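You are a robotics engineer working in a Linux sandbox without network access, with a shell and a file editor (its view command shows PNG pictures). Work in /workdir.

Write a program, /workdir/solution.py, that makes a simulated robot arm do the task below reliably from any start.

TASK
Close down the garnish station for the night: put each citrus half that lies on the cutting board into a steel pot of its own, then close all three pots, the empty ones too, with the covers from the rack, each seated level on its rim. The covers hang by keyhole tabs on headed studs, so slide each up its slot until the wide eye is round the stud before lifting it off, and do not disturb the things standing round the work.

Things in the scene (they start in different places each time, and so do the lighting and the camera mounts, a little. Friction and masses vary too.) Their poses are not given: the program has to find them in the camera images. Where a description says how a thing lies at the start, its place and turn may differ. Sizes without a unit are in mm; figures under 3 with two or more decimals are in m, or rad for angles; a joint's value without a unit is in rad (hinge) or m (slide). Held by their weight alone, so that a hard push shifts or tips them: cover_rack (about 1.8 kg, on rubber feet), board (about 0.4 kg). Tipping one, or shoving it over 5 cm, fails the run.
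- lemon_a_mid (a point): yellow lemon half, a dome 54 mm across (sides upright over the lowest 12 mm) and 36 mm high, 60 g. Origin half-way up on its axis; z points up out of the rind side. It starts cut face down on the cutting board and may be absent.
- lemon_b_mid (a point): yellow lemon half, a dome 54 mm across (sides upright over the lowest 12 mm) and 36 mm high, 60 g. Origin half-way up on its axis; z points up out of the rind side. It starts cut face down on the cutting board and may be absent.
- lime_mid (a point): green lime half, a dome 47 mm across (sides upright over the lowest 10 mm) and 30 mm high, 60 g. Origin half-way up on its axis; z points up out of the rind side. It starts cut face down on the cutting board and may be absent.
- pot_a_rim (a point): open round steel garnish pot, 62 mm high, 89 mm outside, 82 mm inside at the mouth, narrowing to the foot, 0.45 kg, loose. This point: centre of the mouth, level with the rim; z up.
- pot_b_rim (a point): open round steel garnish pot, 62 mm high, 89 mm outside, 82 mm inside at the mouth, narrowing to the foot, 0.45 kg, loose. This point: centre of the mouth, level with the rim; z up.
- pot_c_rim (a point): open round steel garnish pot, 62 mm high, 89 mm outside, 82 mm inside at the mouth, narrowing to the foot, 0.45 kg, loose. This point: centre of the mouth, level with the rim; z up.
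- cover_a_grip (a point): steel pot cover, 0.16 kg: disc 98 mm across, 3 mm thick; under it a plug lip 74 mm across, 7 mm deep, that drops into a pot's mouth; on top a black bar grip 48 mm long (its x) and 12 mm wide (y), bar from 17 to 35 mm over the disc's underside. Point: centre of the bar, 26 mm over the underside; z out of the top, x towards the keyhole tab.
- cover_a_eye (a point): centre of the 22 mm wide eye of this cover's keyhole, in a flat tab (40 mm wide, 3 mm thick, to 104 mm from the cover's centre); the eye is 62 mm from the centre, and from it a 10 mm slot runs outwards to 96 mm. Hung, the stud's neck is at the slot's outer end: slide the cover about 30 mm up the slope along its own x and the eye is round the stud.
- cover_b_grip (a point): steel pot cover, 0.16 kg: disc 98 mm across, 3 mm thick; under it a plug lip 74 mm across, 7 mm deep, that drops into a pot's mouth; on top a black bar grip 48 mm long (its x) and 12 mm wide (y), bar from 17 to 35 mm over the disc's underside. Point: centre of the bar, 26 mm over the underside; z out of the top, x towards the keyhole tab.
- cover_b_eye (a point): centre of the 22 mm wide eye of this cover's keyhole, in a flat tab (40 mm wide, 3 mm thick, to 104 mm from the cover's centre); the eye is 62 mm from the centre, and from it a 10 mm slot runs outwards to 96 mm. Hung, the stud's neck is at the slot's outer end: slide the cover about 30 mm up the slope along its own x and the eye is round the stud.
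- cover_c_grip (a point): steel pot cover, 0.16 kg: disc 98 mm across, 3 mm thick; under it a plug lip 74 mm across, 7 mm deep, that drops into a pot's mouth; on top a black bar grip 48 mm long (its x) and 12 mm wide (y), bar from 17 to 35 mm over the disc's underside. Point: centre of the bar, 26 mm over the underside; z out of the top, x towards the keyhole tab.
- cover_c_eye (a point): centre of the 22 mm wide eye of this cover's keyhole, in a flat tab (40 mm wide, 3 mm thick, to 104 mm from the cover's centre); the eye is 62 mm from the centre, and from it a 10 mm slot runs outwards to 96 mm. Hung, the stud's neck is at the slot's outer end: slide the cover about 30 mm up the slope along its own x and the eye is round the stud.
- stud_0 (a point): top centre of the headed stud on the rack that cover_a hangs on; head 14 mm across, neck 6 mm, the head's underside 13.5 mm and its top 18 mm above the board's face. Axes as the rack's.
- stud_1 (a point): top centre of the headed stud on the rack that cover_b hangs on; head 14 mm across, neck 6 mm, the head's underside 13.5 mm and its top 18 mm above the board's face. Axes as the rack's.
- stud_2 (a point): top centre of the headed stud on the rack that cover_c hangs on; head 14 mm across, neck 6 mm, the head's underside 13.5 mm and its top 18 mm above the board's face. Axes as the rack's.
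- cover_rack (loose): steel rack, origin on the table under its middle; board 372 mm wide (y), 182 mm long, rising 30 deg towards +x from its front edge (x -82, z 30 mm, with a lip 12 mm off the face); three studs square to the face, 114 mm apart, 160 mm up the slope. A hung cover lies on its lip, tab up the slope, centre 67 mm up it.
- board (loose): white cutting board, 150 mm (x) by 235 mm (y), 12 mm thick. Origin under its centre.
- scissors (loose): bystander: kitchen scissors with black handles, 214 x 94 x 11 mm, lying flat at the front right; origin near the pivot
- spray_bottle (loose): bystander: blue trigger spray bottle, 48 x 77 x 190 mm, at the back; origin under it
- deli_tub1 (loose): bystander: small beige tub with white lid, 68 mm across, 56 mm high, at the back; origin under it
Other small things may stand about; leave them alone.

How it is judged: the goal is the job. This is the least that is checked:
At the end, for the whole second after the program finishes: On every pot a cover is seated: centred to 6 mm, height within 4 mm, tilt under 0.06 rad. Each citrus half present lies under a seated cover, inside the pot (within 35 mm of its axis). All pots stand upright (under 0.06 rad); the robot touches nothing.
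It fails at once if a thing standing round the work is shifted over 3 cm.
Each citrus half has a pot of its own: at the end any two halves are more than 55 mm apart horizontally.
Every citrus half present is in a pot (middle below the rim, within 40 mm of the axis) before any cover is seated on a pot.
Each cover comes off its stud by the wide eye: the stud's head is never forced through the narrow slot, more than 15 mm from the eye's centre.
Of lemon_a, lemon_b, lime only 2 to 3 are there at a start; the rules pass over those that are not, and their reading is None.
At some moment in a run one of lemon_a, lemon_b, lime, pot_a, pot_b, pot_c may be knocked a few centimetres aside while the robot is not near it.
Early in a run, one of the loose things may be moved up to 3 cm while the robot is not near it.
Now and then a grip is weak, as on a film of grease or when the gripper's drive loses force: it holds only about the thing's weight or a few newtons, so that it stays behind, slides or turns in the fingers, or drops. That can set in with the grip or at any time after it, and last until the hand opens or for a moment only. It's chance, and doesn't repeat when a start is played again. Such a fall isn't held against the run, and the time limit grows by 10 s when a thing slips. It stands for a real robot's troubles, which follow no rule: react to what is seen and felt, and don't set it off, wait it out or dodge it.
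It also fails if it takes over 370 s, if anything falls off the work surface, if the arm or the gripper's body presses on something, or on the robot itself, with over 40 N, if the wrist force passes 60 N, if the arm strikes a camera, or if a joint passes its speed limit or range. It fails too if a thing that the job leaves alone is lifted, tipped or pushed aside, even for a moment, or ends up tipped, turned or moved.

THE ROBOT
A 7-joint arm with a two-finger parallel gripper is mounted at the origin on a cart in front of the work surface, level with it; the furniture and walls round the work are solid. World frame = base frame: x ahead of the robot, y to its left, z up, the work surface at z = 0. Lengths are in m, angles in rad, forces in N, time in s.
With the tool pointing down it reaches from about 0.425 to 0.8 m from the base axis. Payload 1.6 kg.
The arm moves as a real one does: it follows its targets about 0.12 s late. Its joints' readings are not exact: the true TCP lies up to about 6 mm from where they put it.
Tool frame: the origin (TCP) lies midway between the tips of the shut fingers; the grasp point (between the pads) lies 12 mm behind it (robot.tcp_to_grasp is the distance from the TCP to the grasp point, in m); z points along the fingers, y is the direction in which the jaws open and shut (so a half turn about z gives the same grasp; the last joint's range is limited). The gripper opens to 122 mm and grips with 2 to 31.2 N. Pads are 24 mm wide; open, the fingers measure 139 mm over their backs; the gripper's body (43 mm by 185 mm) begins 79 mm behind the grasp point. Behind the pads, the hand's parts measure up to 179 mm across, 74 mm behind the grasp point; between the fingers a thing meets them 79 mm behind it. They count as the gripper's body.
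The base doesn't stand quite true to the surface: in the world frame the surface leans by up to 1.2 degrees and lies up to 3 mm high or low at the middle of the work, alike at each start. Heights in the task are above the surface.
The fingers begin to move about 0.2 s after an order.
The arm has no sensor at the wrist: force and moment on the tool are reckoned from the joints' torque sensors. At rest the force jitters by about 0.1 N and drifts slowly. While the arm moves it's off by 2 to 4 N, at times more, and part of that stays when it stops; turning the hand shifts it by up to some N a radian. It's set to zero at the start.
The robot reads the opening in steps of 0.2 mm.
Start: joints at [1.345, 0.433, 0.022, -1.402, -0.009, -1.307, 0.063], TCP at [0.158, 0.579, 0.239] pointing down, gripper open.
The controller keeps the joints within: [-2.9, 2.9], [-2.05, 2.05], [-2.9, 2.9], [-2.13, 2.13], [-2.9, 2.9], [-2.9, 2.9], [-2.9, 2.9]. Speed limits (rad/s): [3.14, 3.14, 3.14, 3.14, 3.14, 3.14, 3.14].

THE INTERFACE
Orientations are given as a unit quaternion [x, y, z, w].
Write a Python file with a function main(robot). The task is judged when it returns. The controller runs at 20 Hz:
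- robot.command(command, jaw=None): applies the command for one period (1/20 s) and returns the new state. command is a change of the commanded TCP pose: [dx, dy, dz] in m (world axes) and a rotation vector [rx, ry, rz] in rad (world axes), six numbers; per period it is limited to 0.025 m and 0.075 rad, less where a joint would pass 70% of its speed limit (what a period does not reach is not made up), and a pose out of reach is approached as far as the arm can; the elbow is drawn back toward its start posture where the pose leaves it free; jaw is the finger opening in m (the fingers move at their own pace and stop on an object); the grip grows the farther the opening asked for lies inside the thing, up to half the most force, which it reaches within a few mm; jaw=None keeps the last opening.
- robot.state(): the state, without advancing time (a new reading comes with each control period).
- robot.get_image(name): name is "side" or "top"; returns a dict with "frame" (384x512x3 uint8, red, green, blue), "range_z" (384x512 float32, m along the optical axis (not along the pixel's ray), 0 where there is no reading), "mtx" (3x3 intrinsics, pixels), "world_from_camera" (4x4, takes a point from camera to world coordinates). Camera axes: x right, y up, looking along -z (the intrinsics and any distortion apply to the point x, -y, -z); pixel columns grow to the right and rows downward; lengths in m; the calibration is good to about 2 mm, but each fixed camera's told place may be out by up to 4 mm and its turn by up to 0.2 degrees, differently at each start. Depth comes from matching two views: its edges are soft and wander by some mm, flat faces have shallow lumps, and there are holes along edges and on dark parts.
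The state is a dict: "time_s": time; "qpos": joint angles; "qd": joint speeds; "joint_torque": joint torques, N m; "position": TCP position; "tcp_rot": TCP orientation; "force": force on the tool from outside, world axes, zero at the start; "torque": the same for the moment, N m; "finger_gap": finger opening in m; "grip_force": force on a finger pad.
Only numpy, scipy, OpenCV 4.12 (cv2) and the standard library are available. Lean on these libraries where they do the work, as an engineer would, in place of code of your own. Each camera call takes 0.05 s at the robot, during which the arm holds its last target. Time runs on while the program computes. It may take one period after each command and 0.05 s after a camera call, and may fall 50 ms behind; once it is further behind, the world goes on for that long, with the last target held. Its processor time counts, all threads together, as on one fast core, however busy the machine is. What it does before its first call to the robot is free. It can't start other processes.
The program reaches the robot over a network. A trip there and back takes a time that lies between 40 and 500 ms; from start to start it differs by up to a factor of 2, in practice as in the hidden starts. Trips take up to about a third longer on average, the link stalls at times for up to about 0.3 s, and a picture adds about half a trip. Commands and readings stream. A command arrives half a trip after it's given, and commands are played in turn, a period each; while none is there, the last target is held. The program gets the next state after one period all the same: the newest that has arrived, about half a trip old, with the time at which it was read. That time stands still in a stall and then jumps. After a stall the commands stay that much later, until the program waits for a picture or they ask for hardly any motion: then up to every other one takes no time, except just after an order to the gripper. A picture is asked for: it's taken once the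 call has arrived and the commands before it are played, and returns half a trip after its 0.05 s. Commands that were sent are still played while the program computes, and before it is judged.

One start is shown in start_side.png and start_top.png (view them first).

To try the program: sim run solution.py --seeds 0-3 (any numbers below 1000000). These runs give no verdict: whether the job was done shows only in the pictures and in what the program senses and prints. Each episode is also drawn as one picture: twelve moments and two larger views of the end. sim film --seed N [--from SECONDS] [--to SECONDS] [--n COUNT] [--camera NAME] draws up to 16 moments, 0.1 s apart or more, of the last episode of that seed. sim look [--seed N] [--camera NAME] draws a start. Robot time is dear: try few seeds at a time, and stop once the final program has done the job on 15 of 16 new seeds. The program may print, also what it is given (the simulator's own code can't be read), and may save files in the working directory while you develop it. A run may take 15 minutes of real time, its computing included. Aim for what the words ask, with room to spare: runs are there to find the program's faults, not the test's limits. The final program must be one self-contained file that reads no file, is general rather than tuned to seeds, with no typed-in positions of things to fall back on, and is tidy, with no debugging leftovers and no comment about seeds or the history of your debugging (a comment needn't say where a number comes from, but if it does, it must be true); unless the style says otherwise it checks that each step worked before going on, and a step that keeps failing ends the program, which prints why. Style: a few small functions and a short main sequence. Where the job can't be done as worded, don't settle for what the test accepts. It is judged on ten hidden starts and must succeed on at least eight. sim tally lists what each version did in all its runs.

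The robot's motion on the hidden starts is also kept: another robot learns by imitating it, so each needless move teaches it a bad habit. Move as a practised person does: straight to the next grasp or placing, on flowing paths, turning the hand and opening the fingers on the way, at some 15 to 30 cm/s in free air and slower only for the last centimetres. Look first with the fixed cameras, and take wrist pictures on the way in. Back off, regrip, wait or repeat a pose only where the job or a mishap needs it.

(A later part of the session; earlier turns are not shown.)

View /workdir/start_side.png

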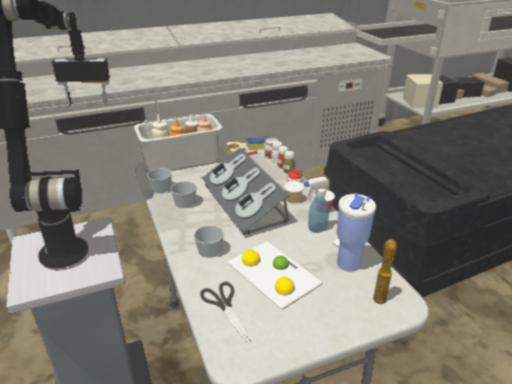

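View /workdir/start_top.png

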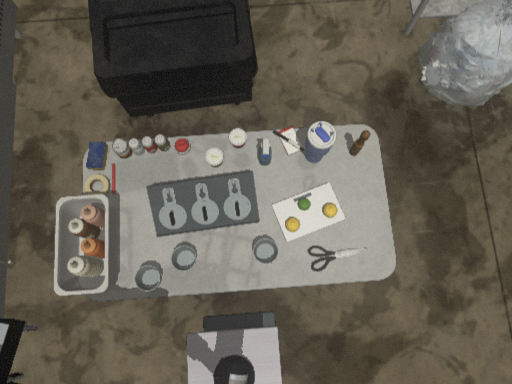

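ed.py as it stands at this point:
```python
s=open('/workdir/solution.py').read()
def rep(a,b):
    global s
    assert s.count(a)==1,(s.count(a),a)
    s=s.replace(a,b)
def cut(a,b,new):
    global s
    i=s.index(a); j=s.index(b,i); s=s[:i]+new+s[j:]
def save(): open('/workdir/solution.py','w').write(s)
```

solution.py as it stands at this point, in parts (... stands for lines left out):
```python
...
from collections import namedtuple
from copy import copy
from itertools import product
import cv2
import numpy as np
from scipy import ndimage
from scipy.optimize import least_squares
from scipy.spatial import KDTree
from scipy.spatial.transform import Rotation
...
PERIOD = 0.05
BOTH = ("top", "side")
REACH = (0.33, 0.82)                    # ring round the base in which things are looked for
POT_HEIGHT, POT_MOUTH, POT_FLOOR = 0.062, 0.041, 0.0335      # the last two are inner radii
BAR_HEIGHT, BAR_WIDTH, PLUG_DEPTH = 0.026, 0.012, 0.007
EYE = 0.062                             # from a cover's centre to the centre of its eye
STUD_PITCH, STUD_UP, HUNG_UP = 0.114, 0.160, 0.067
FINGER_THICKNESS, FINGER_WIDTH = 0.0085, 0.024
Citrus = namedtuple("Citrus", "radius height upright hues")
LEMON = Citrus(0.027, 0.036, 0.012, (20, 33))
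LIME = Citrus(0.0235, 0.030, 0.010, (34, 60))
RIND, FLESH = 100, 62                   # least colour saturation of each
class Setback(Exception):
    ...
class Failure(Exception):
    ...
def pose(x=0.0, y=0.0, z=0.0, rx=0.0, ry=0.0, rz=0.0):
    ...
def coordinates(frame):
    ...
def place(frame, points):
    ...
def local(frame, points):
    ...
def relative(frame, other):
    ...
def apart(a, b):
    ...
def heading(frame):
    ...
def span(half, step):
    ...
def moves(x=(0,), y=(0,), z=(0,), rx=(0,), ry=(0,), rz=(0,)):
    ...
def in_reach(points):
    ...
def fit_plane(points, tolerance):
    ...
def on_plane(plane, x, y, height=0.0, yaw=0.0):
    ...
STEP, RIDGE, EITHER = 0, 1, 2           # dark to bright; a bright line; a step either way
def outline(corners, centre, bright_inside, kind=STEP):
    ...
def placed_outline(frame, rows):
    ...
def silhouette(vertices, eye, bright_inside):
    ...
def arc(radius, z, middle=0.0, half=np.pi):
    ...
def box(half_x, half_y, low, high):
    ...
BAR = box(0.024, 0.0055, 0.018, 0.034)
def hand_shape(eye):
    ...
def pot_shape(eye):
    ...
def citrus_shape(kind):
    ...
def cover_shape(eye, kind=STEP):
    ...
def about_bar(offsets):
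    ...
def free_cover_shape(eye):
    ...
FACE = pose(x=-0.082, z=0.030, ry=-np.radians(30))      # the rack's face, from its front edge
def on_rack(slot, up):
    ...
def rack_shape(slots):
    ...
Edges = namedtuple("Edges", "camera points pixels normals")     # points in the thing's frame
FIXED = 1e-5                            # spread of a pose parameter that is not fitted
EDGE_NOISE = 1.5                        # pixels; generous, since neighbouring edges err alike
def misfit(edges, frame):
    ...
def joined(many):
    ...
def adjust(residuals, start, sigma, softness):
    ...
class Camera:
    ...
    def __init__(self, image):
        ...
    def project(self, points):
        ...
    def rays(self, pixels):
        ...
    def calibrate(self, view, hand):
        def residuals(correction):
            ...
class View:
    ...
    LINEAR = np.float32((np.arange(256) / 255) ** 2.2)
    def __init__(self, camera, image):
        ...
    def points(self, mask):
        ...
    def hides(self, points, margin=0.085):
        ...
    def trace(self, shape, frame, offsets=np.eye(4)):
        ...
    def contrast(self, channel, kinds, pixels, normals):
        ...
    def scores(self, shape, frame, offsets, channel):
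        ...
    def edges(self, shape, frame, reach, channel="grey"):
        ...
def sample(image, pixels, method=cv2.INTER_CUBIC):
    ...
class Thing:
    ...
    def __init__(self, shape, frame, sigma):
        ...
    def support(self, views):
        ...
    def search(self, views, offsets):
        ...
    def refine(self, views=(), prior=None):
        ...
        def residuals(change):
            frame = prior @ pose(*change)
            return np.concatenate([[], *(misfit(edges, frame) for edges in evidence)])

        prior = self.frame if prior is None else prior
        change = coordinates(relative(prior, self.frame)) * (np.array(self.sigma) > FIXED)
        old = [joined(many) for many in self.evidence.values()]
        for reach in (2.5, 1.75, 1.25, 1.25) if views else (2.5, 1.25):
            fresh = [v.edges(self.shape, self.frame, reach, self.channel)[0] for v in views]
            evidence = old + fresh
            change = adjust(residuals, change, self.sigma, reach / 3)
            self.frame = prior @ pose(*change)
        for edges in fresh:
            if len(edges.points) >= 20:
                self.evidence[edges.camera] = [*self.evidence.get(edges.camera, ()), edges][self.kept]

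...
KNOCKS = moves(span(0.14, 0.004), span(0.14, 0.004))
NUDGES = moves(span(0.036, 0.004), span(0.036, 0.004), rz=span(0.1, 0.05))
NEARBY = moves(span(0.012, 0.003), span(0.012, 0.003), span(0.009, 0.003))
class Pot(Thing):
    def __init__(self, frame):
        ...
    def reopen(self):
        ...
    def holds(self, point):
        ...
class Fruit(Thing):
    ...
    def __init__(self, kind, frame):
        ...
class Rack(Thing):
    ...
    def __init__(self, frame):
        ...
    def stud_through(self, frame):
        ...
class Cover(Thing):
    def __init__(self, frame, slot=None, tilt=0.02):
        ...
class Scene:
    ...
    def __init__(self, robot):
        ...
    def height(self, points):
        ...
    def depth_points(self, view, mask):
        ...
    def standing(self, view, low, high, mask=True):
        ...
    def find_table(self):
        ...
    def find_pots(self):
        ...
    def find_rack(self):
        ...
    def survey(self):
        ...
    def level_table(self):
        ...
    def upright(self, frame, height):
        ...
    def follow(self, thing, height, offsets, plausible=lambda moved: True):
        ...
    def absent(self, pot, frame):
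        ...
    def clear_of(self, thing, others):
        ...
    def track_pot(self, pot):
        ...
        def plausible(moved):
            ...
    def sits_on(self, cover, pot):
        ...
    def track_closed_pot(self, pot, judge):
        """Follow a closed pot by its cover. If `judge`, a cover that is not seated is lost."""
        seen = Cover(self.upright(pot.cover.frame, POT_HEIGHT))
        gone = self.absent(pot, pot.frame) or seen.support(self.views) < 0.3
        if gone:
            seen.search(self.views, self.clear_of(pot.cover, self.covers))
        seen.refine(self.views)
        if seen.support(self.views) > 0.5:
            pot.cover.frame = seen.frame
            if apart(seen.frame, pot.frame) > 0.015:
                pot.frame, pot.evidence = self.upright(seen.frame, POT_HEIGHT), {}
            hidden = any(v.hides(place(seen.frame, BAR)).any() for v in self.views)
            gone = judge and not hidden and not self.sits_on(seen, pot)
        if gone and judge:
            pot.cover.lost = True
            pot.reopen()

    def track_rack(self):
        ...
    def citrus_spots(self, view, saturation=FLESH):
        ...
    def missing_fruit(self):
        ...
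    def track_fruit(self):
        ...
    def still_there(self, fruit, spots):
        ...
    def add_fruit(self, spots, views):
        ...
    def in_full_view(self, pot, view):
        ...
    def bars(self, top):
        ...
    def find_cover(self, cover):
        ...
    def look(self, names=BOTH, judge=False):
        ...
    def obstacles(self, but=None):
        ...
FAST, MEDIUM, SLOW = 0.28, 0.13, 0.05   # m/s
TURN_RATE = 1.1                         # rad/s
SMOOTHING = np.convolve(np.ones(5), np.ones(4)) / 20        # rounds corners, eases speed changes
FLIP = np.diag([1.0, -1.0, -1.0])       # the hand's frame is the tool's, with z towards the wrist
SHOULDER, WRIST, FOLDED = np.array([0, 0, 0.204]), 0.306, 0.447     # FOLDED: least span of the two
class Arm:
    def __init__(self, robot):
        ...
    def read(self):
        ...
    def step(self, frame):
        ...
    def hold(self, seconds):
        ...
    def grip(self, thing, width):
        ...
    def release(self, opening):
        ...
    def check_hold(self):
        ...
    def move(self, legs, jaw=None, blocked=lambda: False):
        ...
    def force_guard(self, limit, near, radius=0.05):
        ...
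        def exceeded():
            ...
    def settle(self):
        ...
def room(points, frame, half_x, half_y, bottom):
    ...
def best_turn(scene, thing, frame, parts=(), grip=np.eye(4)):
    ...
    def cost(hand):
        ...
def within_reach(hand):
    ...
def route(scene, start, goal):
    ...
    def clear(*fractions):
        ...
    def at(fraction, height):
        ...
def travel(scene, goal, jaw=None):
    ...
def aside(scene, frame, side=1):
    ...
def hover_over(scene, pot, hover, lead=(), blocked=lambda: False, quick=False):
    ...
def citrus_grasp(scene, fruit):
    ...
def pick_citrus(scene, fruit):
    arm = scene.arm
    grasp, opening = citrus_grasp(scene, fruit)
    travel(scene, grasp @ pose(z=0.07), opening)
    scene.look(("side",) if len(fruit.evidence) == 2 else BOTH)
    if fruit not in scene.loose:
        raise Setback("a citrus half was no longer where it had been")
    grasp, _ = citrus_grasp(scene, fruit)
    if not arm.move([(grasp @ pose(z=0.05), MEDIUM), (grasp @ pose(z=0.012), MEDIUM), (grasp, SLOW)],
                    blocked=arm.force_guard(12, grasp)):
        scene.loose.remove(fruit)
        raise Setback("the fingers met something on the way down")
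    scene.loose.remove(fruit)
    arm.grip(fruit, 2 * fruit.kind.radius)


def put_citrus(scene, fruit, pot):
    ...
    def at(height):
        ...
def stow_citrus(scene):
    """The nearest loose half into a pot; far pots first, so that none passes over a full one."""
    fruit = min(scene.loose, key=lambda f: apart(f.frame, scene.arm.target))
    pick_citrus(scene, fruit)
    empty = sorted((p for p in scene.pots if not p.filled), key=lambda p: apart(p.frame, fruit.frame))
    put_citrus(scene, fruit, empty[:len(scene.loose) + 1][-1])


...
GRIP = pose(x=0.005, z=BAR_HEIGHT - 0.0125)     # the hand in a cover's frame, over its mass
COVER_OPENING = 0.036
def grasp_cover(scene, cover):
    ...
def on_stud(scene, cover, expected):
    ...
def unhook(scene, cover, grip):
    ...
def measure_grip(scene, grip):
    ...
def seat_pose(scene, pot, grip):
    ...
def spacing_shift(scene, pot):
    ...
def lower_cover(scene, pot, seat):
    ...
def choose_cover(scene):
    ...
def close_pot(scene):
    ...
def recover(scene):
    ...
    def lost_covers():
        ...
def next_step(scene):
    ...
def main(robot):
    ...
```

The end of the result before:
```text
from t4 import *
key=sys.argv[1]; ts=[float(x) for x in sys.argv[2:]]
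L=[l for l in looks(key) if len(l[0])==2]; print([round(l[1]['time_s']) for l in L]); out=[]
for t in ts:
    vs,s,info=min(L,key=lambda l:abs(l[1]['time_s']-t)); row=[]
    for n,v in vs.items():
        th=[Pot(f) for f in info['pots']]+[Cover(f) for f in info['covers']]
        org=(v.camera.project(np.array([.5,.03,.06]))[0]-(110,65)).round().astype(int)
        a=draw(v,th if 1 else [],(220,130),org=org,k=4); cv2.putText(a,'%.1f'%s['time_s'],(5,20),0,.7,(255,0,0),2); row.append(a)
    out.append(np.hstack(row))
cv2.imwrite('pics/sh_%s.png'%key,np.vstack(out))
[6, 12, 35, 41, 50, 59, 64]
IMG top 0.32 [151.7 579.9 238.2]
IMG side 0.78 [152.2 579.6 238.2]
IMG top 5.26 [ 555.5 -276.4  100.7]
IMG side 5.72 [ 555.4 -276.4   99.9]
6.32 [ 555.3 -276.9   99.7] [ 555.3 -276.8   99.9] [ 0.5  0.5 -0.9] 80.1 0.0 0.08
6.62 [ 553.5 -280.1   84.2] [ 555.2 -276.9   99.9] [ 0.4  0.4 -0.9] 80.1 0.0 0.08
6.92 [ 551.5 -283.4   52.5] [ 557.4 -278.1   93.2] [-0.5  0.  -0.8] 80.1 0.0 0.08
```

```bash
cd /workdir && cat t4.py t8.py | head -70; cat > t10.py <<'E'
from t4 import *
import t8
E

```

```text
from solution import *
from t1 import draw
import pickle,sys
def hand(s):
    h=pose(*s['position']); h[:3,:3]=Rotation.from_quat(s['tcp_rot']).as_matrix()@FLIP; return h
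def looks(key):
    log=pickle.load(open('data/run_%s.pkl'%key,'rb')); cur=[]; out=[]
    for l in log:
        if l[0]=='img': cur.append(l)
        if l[0]=='look':
            cur=cur[2:] if not out else cur
            vs={}
            for _,n,im,s in cur:
                im=dict(im,range_z=im['range_z']/np.float32(5000)) if im['range_z'].dtype=='u2' else im; c=Camera(im); c.frame=l[1]['cams'][n]; vs[n]=View(c,im)
            out.append((vs,cur[-1][3],l[1])); cur=[]
    return out
if __name__=='__main__':
  out=[]
  for key in sys.argv[1:]:
    for vs,s,info in looks(key):
        if 0.008<s['finger_gap']<0.014:
            t=Thing(cover_shape if len(vs)==1 else free_cover_shape,hand(s)@np.linalg.inv(GRIP),[.01,.003,.005,FIXED,.1,FIXED])
            for v in vs.values(): out.append(draw(v,[t],(64,64),k=6))
            f0=t.frame; s0=[t.support([v]) for v in vs.values()]; t.refine(list(vs.values()))
            print(s['time_s'],len(vs),s0,coordinates(relative(f0,t.frame))*1e3,t.support(vs.values()))
  out+=[out[0]*0]*5
  cv2.imwrite('pics/p.png',np.vstack([np.hstack(out[i:i+5]) for i in range(0,len(out)-5,5)]))
from t4 import *
import glob
def scene_for(vs,info):
    sc=Scene.__new__(Scene); sc.views=list(vs.values()); sc.cameras={n:v.camera for n,v in vs.items()}; sc.table=info['table']; sc.depth_tables={v.camera:info['dt'][n] for n,v in vs.items()}
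    sc.pots=[Pot(f) for f in info['pots']]; sc.covers=[]; sc.loose=[]; sc.lookalikes=[]; return sc
if __name__=='__main__':
  for key in sys.argv[1:]:
    for vs,s,info in looks(key):
        if len(vs)<2 or s['position'][2]<.2: continue
        sc=scene_for(vs,info); print(key,'%.0f'%s['time_s'],'bars',len(list(sc.bars(sc.views[0]))),end=' ')
        for k in range(4):
            c=Cover(np.eye(4)); c.lost=True; sc.find_cover(c)
            if c.lost: break
            sc.covers.append(c); o=''
            for p in sc.pots:
                if apart(p.frame,c.frame)<.025:
                    d=Cover(sc.upright(c.frame,POT_HEIGHT)); d.refine(sc.views)
                    for x in (c,d):
                        e=relative(sc.upright(p.frame,POT_HEIGHT),x.frame); o+=' dz%.1f t%.2f%s'%(e[2,3]*1e3,np.arccos(e[2,2]),'' if sc.sits_on(x,p) else ' NO')
            print('|',(c.frame[:3,3]*1e3).round().astype(int),'%.2f'%c.support(sc.views),o or 't%.2f'%np.arccos(c.frame[2,2]),end=' ')
        print()
```

```bash
cd /workdir && cat > t10.py <<'E'
from t8 import *
np.set_printoptions(precision=1,suppress=True)
for key in sys.argv[1:]:
    vs,s,info=looks(key)[-1]
    sc=scene_for(vs,info)
    for f in info['covers']:
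        c=Cover(sc.upright(f,POT_HEIGHT)); c.refine(sc.views); p=min(sc.pots,key=lambda p:apart(p.frame,f))
        lv=Cover(sc.upright(c.frame,POT_HEIGHT)); lv.refine(sc.views)
        print(key,'%.2f'%c.support(sc.views),['%.2f'%c.support([v]) for v in sc.views],[int(v.hides(place(c.frame,BAR)).sum()) for v in sc.views],sc.sits_on(c,p),'%.1f'%(1e3*(sc.height(lv.frame[:3,3])-POT_HEIGHT)))
E
python t10.py 0.30286 0.30039 0.31663 0.30561 0.30981 0.32752 0.30364 0.30599
```

View /workdir/pics/sh_0.30364.png

```text
0.30286 0.86 ['0.93', '0.78'] [0, 0] True -0.2
0.30286 0.80 ['0.88', '0.72'] [0, 0] True -0.5
0.30286 0.88 ['0.88', '0.88'] [0, 0] True -1.1
0.30039 0.71 ['0.75', '0.67'] [0, 0] True -1.4
0.30039 0.59 ['0.61', '0.57'] [0, 0] True -1.0
0.30039 0.80 ['0.70', '0.89'] [0, 0] True -2.0
0.31663 0.62 ['0.64', '0.59'] [0, 0] True -0.8
0.31663 0.57 ['0.59', '0.54'] [0, 0] True -1.6
0.31663 0.67 ['0.67', '0.67'] [0, 0] True -0.4
0.30561 0.77 ['0.86', '0.68'] [0, 0] True -0.4
0.30561 0.91 ['0.95', '0.88'] [0, 0] True -1.2
0.30561 0.84 ['0.87', '0.80'] [0, 0] True -1.7
0.30981 0.87 ['0.91', '0.82'] [0, 0] True -1.2
0.30981 0.80 ['0.99', '0.62'] [0, 0] True -1.6
0.30981 0.87 ['0.92', '0.83'] [0, 0] True -1.3
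0.32752 0.84 ['0.91', '0.76'] [0, 0] True -1.7
0.32752 0.82 ['0.99', '0.66'] [0, 0] True -2.3
0.32752 0.80 ['0.95', '0.66'] [0, 0] True -2.0
0.30364 0.51 ['0.59', '0.43'] [0, 0] True -2.0
0.30364 0.62 ['0.67', '0.57'] [0, 0] True -1.9
0.30364 0.50 ['0.41', '0.59'] [0, 0] True -1.5
0.30599 0.68 ['0.64', '0.72'] [0, 0] True -0.6
0.30599 0.78 ['0.95', '0.62'] [0, 0] True -1.6
0.30599 0.88 ['0.93', '0.82'] [0, 0] True 0.0
```

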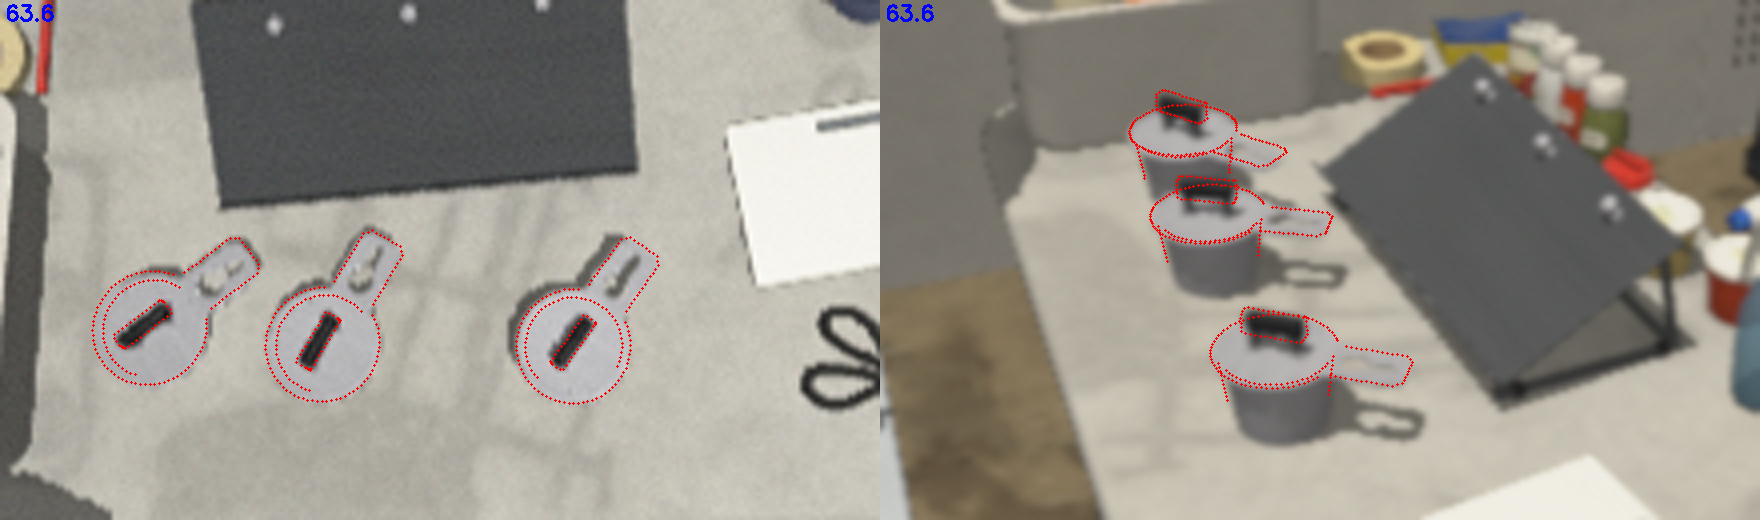

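```bash
cd /workdir && cat > e31.py <<'E'
from ed import *
rep('''        if seen.support(self.views) > 0.5:
            pot.cover.frame = seen.frame''','''        if seen.support(self.views) > (0.3 if judge and not gone else 0.5):
            pot.cover.frame = seen.frame''')
rep('''                self.evidence[edges.camera] = [*self.evidence.get(edges.camera, ()), edges][self.kept]
''','''                earlier = self.evidence.get(edges.camera, [])
                self.evidence[edges.camera] = (earlier + [edges])[self.kept]
''')
rep('''    if not arm.move([(grasp @ pose(z=0.05), MEDIUM), (grasp @ pose(z=0.012), MEDIUM), (grasp, SLOW)],
                    blocked=arm.force_guard(12, grasp)):
        scene.loose.remove(fruit)
        raise Setback("the fingers met something on the way down")
    scene.loose.remove(fruit)
''','''    scene.loose.remove(fruit)
    legs = [(grasp @ pose(z=0.05), MEDIUM), (grasp @ pose(z=0.012), MEDIUM), (grasp, SLOW)]
    if not arm.move(legs, blocked=arm.force_guard(12, grasp)):
        raise Setback("the fingers met something on the way down")
''')
rep('''    empty = sorted((p for p in scene.pots if not p.filled), key=lambda p: apart(p.frame, fruit.frame))
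''','''    empty = sorted((pot for pot in scene.pots if not pot.filled),
                   key=lambda pot: apart(pot.frame, fruit.frame))
''')
save()
E
python e31.py; awk 'length>100{print FILENAME": "FNR": "length}' solution.py
python - <<'E'
import re,ast
s=open('/workdir/solution.py').read()
names=set(n.name for n in ast.walk(ast.parse(s)) if isinstance(n,(ast.FunctionDef,ast.ClassDef)))|set(n.id for n in ast.walk(ast.parse(s)) if isinstance(n,ast.Name))
print([n for n in names if len(re.findall(r'\b'+n+r'\b',s))<2])
E
sim run solution.py --seeds 16-19
```

```text
['getattr', 'enumerate', 'main', 'isinstance', 'tuple', 'str', 'bool', 'type']
seed 16: ran (61.54 s, 2.66 s of it while the program computed)
  peaks (forces smoothed over 0.04 s; joint_speed as a share of its limit): {'wrist_N': 4.96, 'joint_speed': 0.42}
  printed:
    Done: the citrus is in the pots and all three covers are seated.
seed 17: ran (65.23 s, 5.06 s of it while the program computed)
  peaks (forces smoothed over 0.04 s; joint_speed as a share of its limit): {'wrist_N': 8.47, 'joint_speed': 0.5}
  printed:
    Setback: a cover's lip did not go into the pot.
    Done: the citrus is in the pots and all three covers are seated.
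seed 18: ran (57.12 s, 2.33 s of it while the program computed)
  peaks (forces smoothed over 0.04 s; joint_speed as a share of its limit): {'wrist_N': 4.28, 'joint_speed': 0.53}
  printed:
    Done: the citrus is in the pots and all three covers are seated.
seed 19: ran (64.53 s, 3.02 s of it while the program computed)
  peaks (forces smoothed over 0.04 s; joint_speed as a share of its limit): {'wrist_N': 2.6, 'joint_speed': 0.57}
  printed:
    Done: the citrus is in the pots and all three covers are seated.
seed 16 drawn, picture: /workdir/pics/film_46_16.png
seed 17 drawn, picture: /workdir/pics/film_46_17.png
seed 18 drawn, picture: /workdir/pics/film_46_18.png
seed 19 drawn, picture: /workdir/pics/film_46_19.png
4 run
```

View /workdir/pics/film_46_17.png

View /workdir/pics/film_46_16.png

View /workdir/pics/film_46_18.png

View /workdir/pics/film_46_19.png

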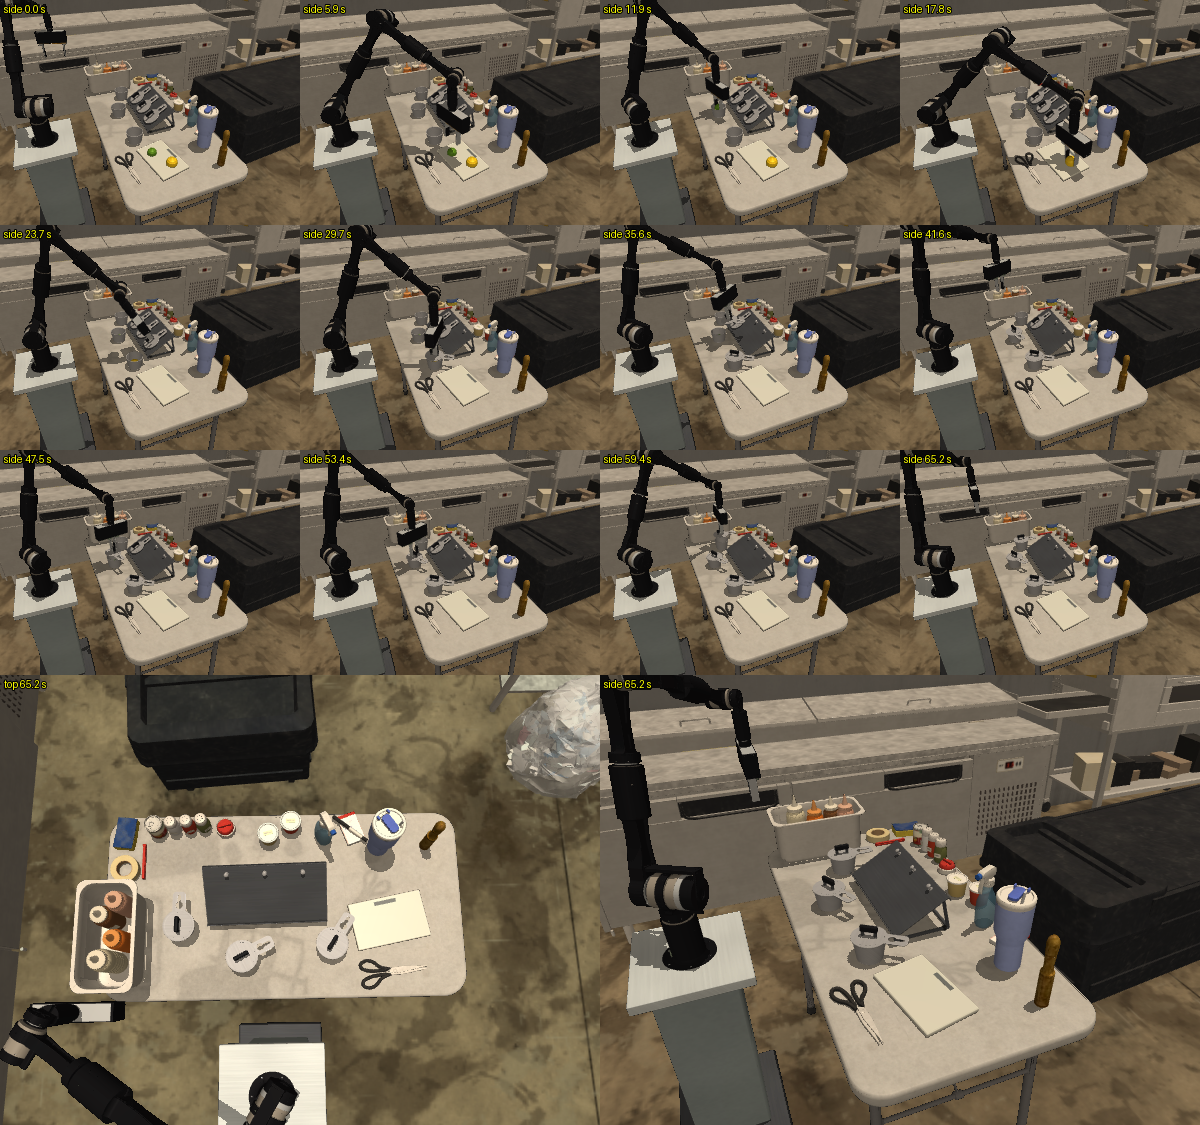

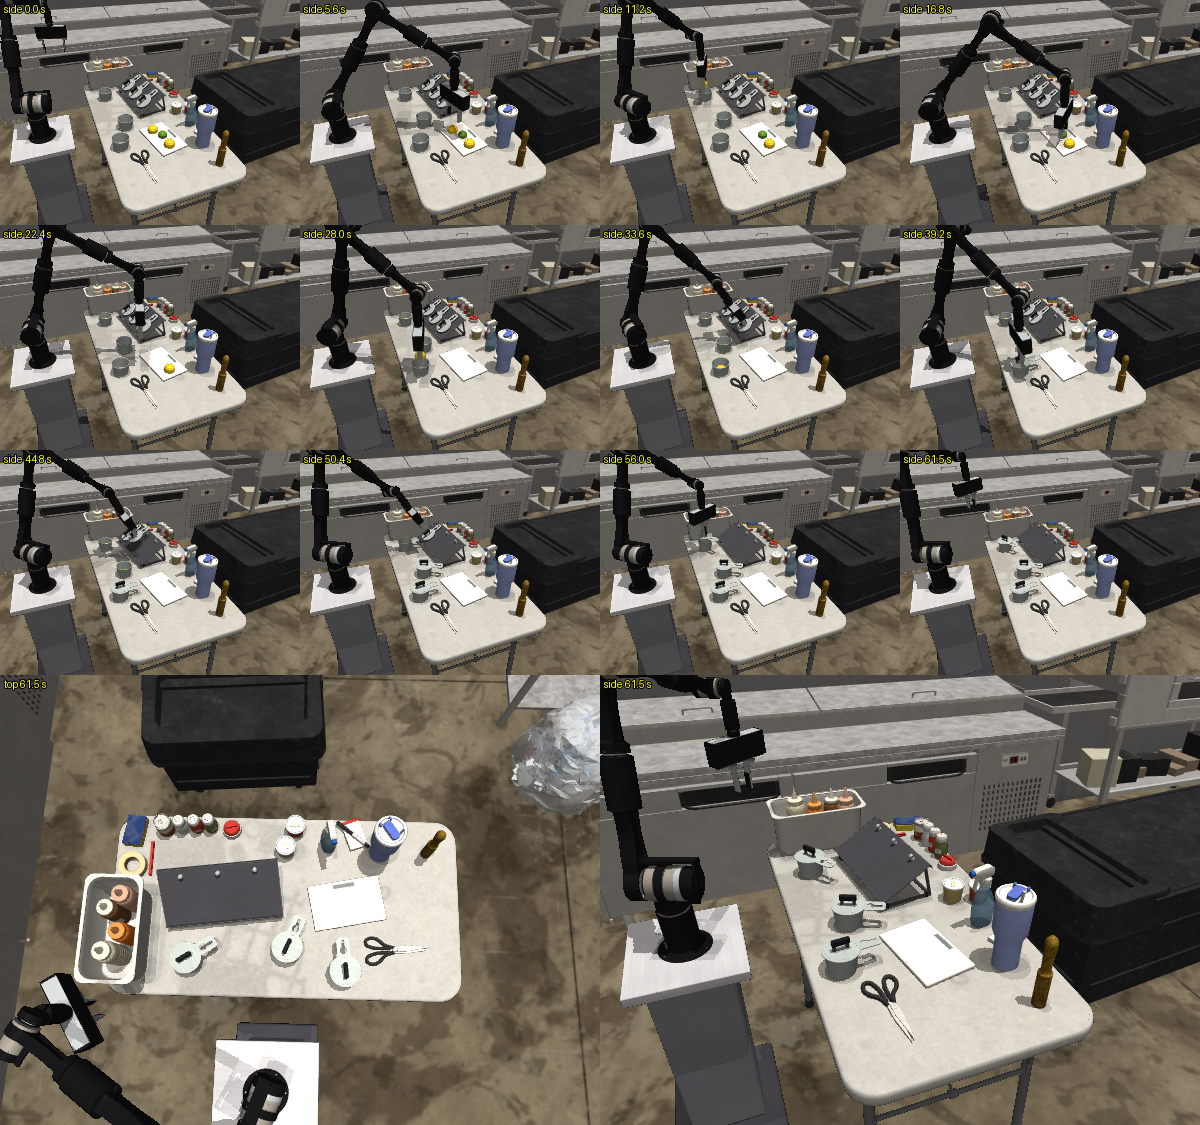

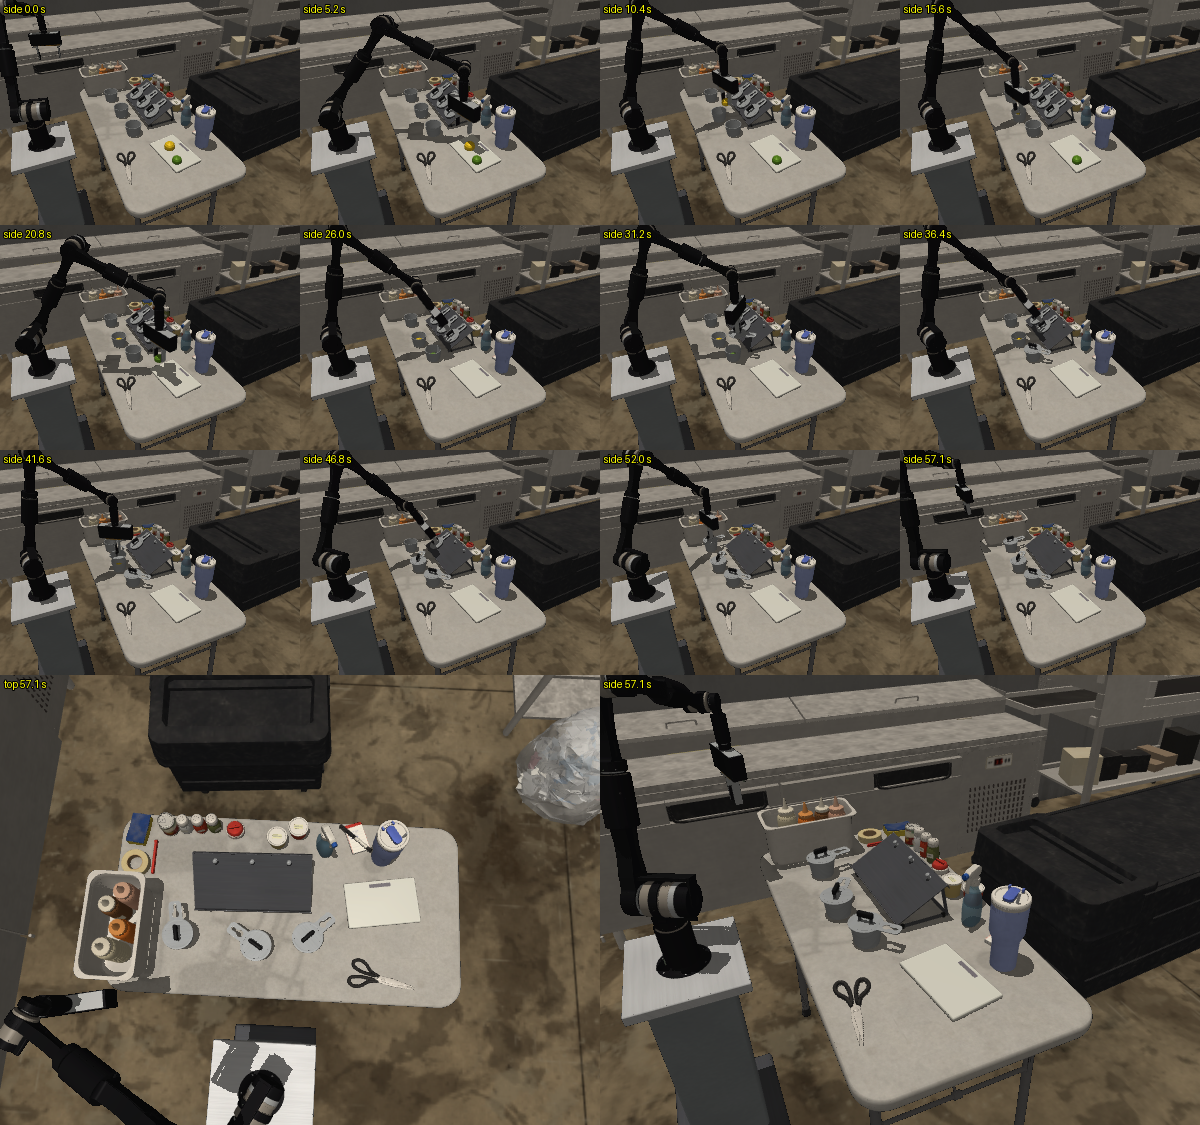

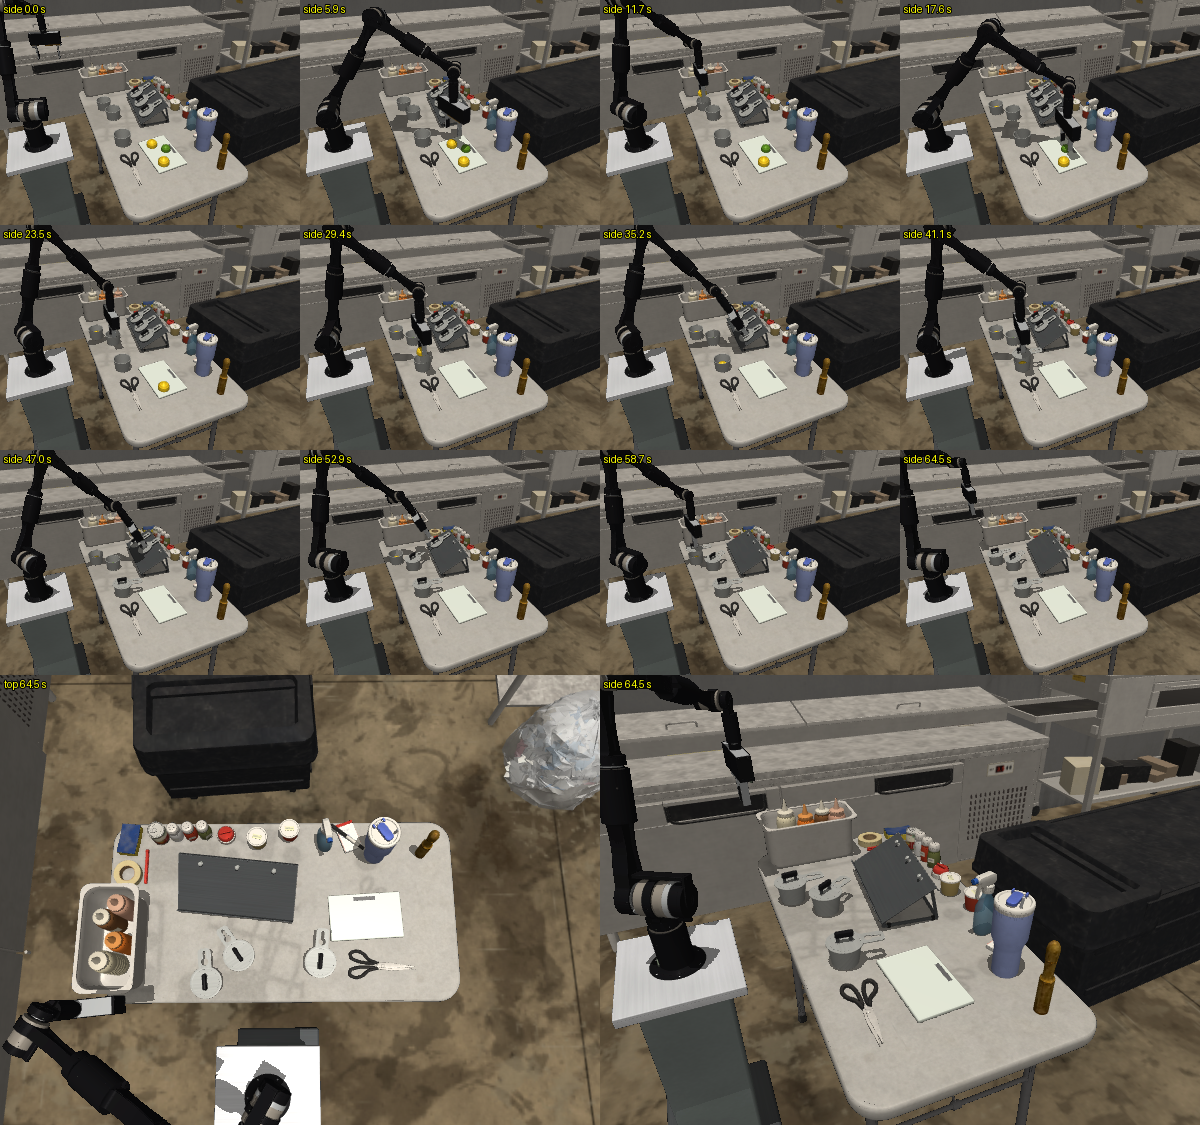

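```bash
cd /workdir && sim film --seed 17 --from 33 --to 42 --n 12 --camera side;  sim film --seed 17 --from 30 --to 47 --n 12 --camera top
```

```text
picture: /workdir/pics/part_1_17.png
picture: /workdir/pics/part_2_17.png
```

View /workdir/pics/part_1_17.png

View /workdir/pics/part_2_17.png

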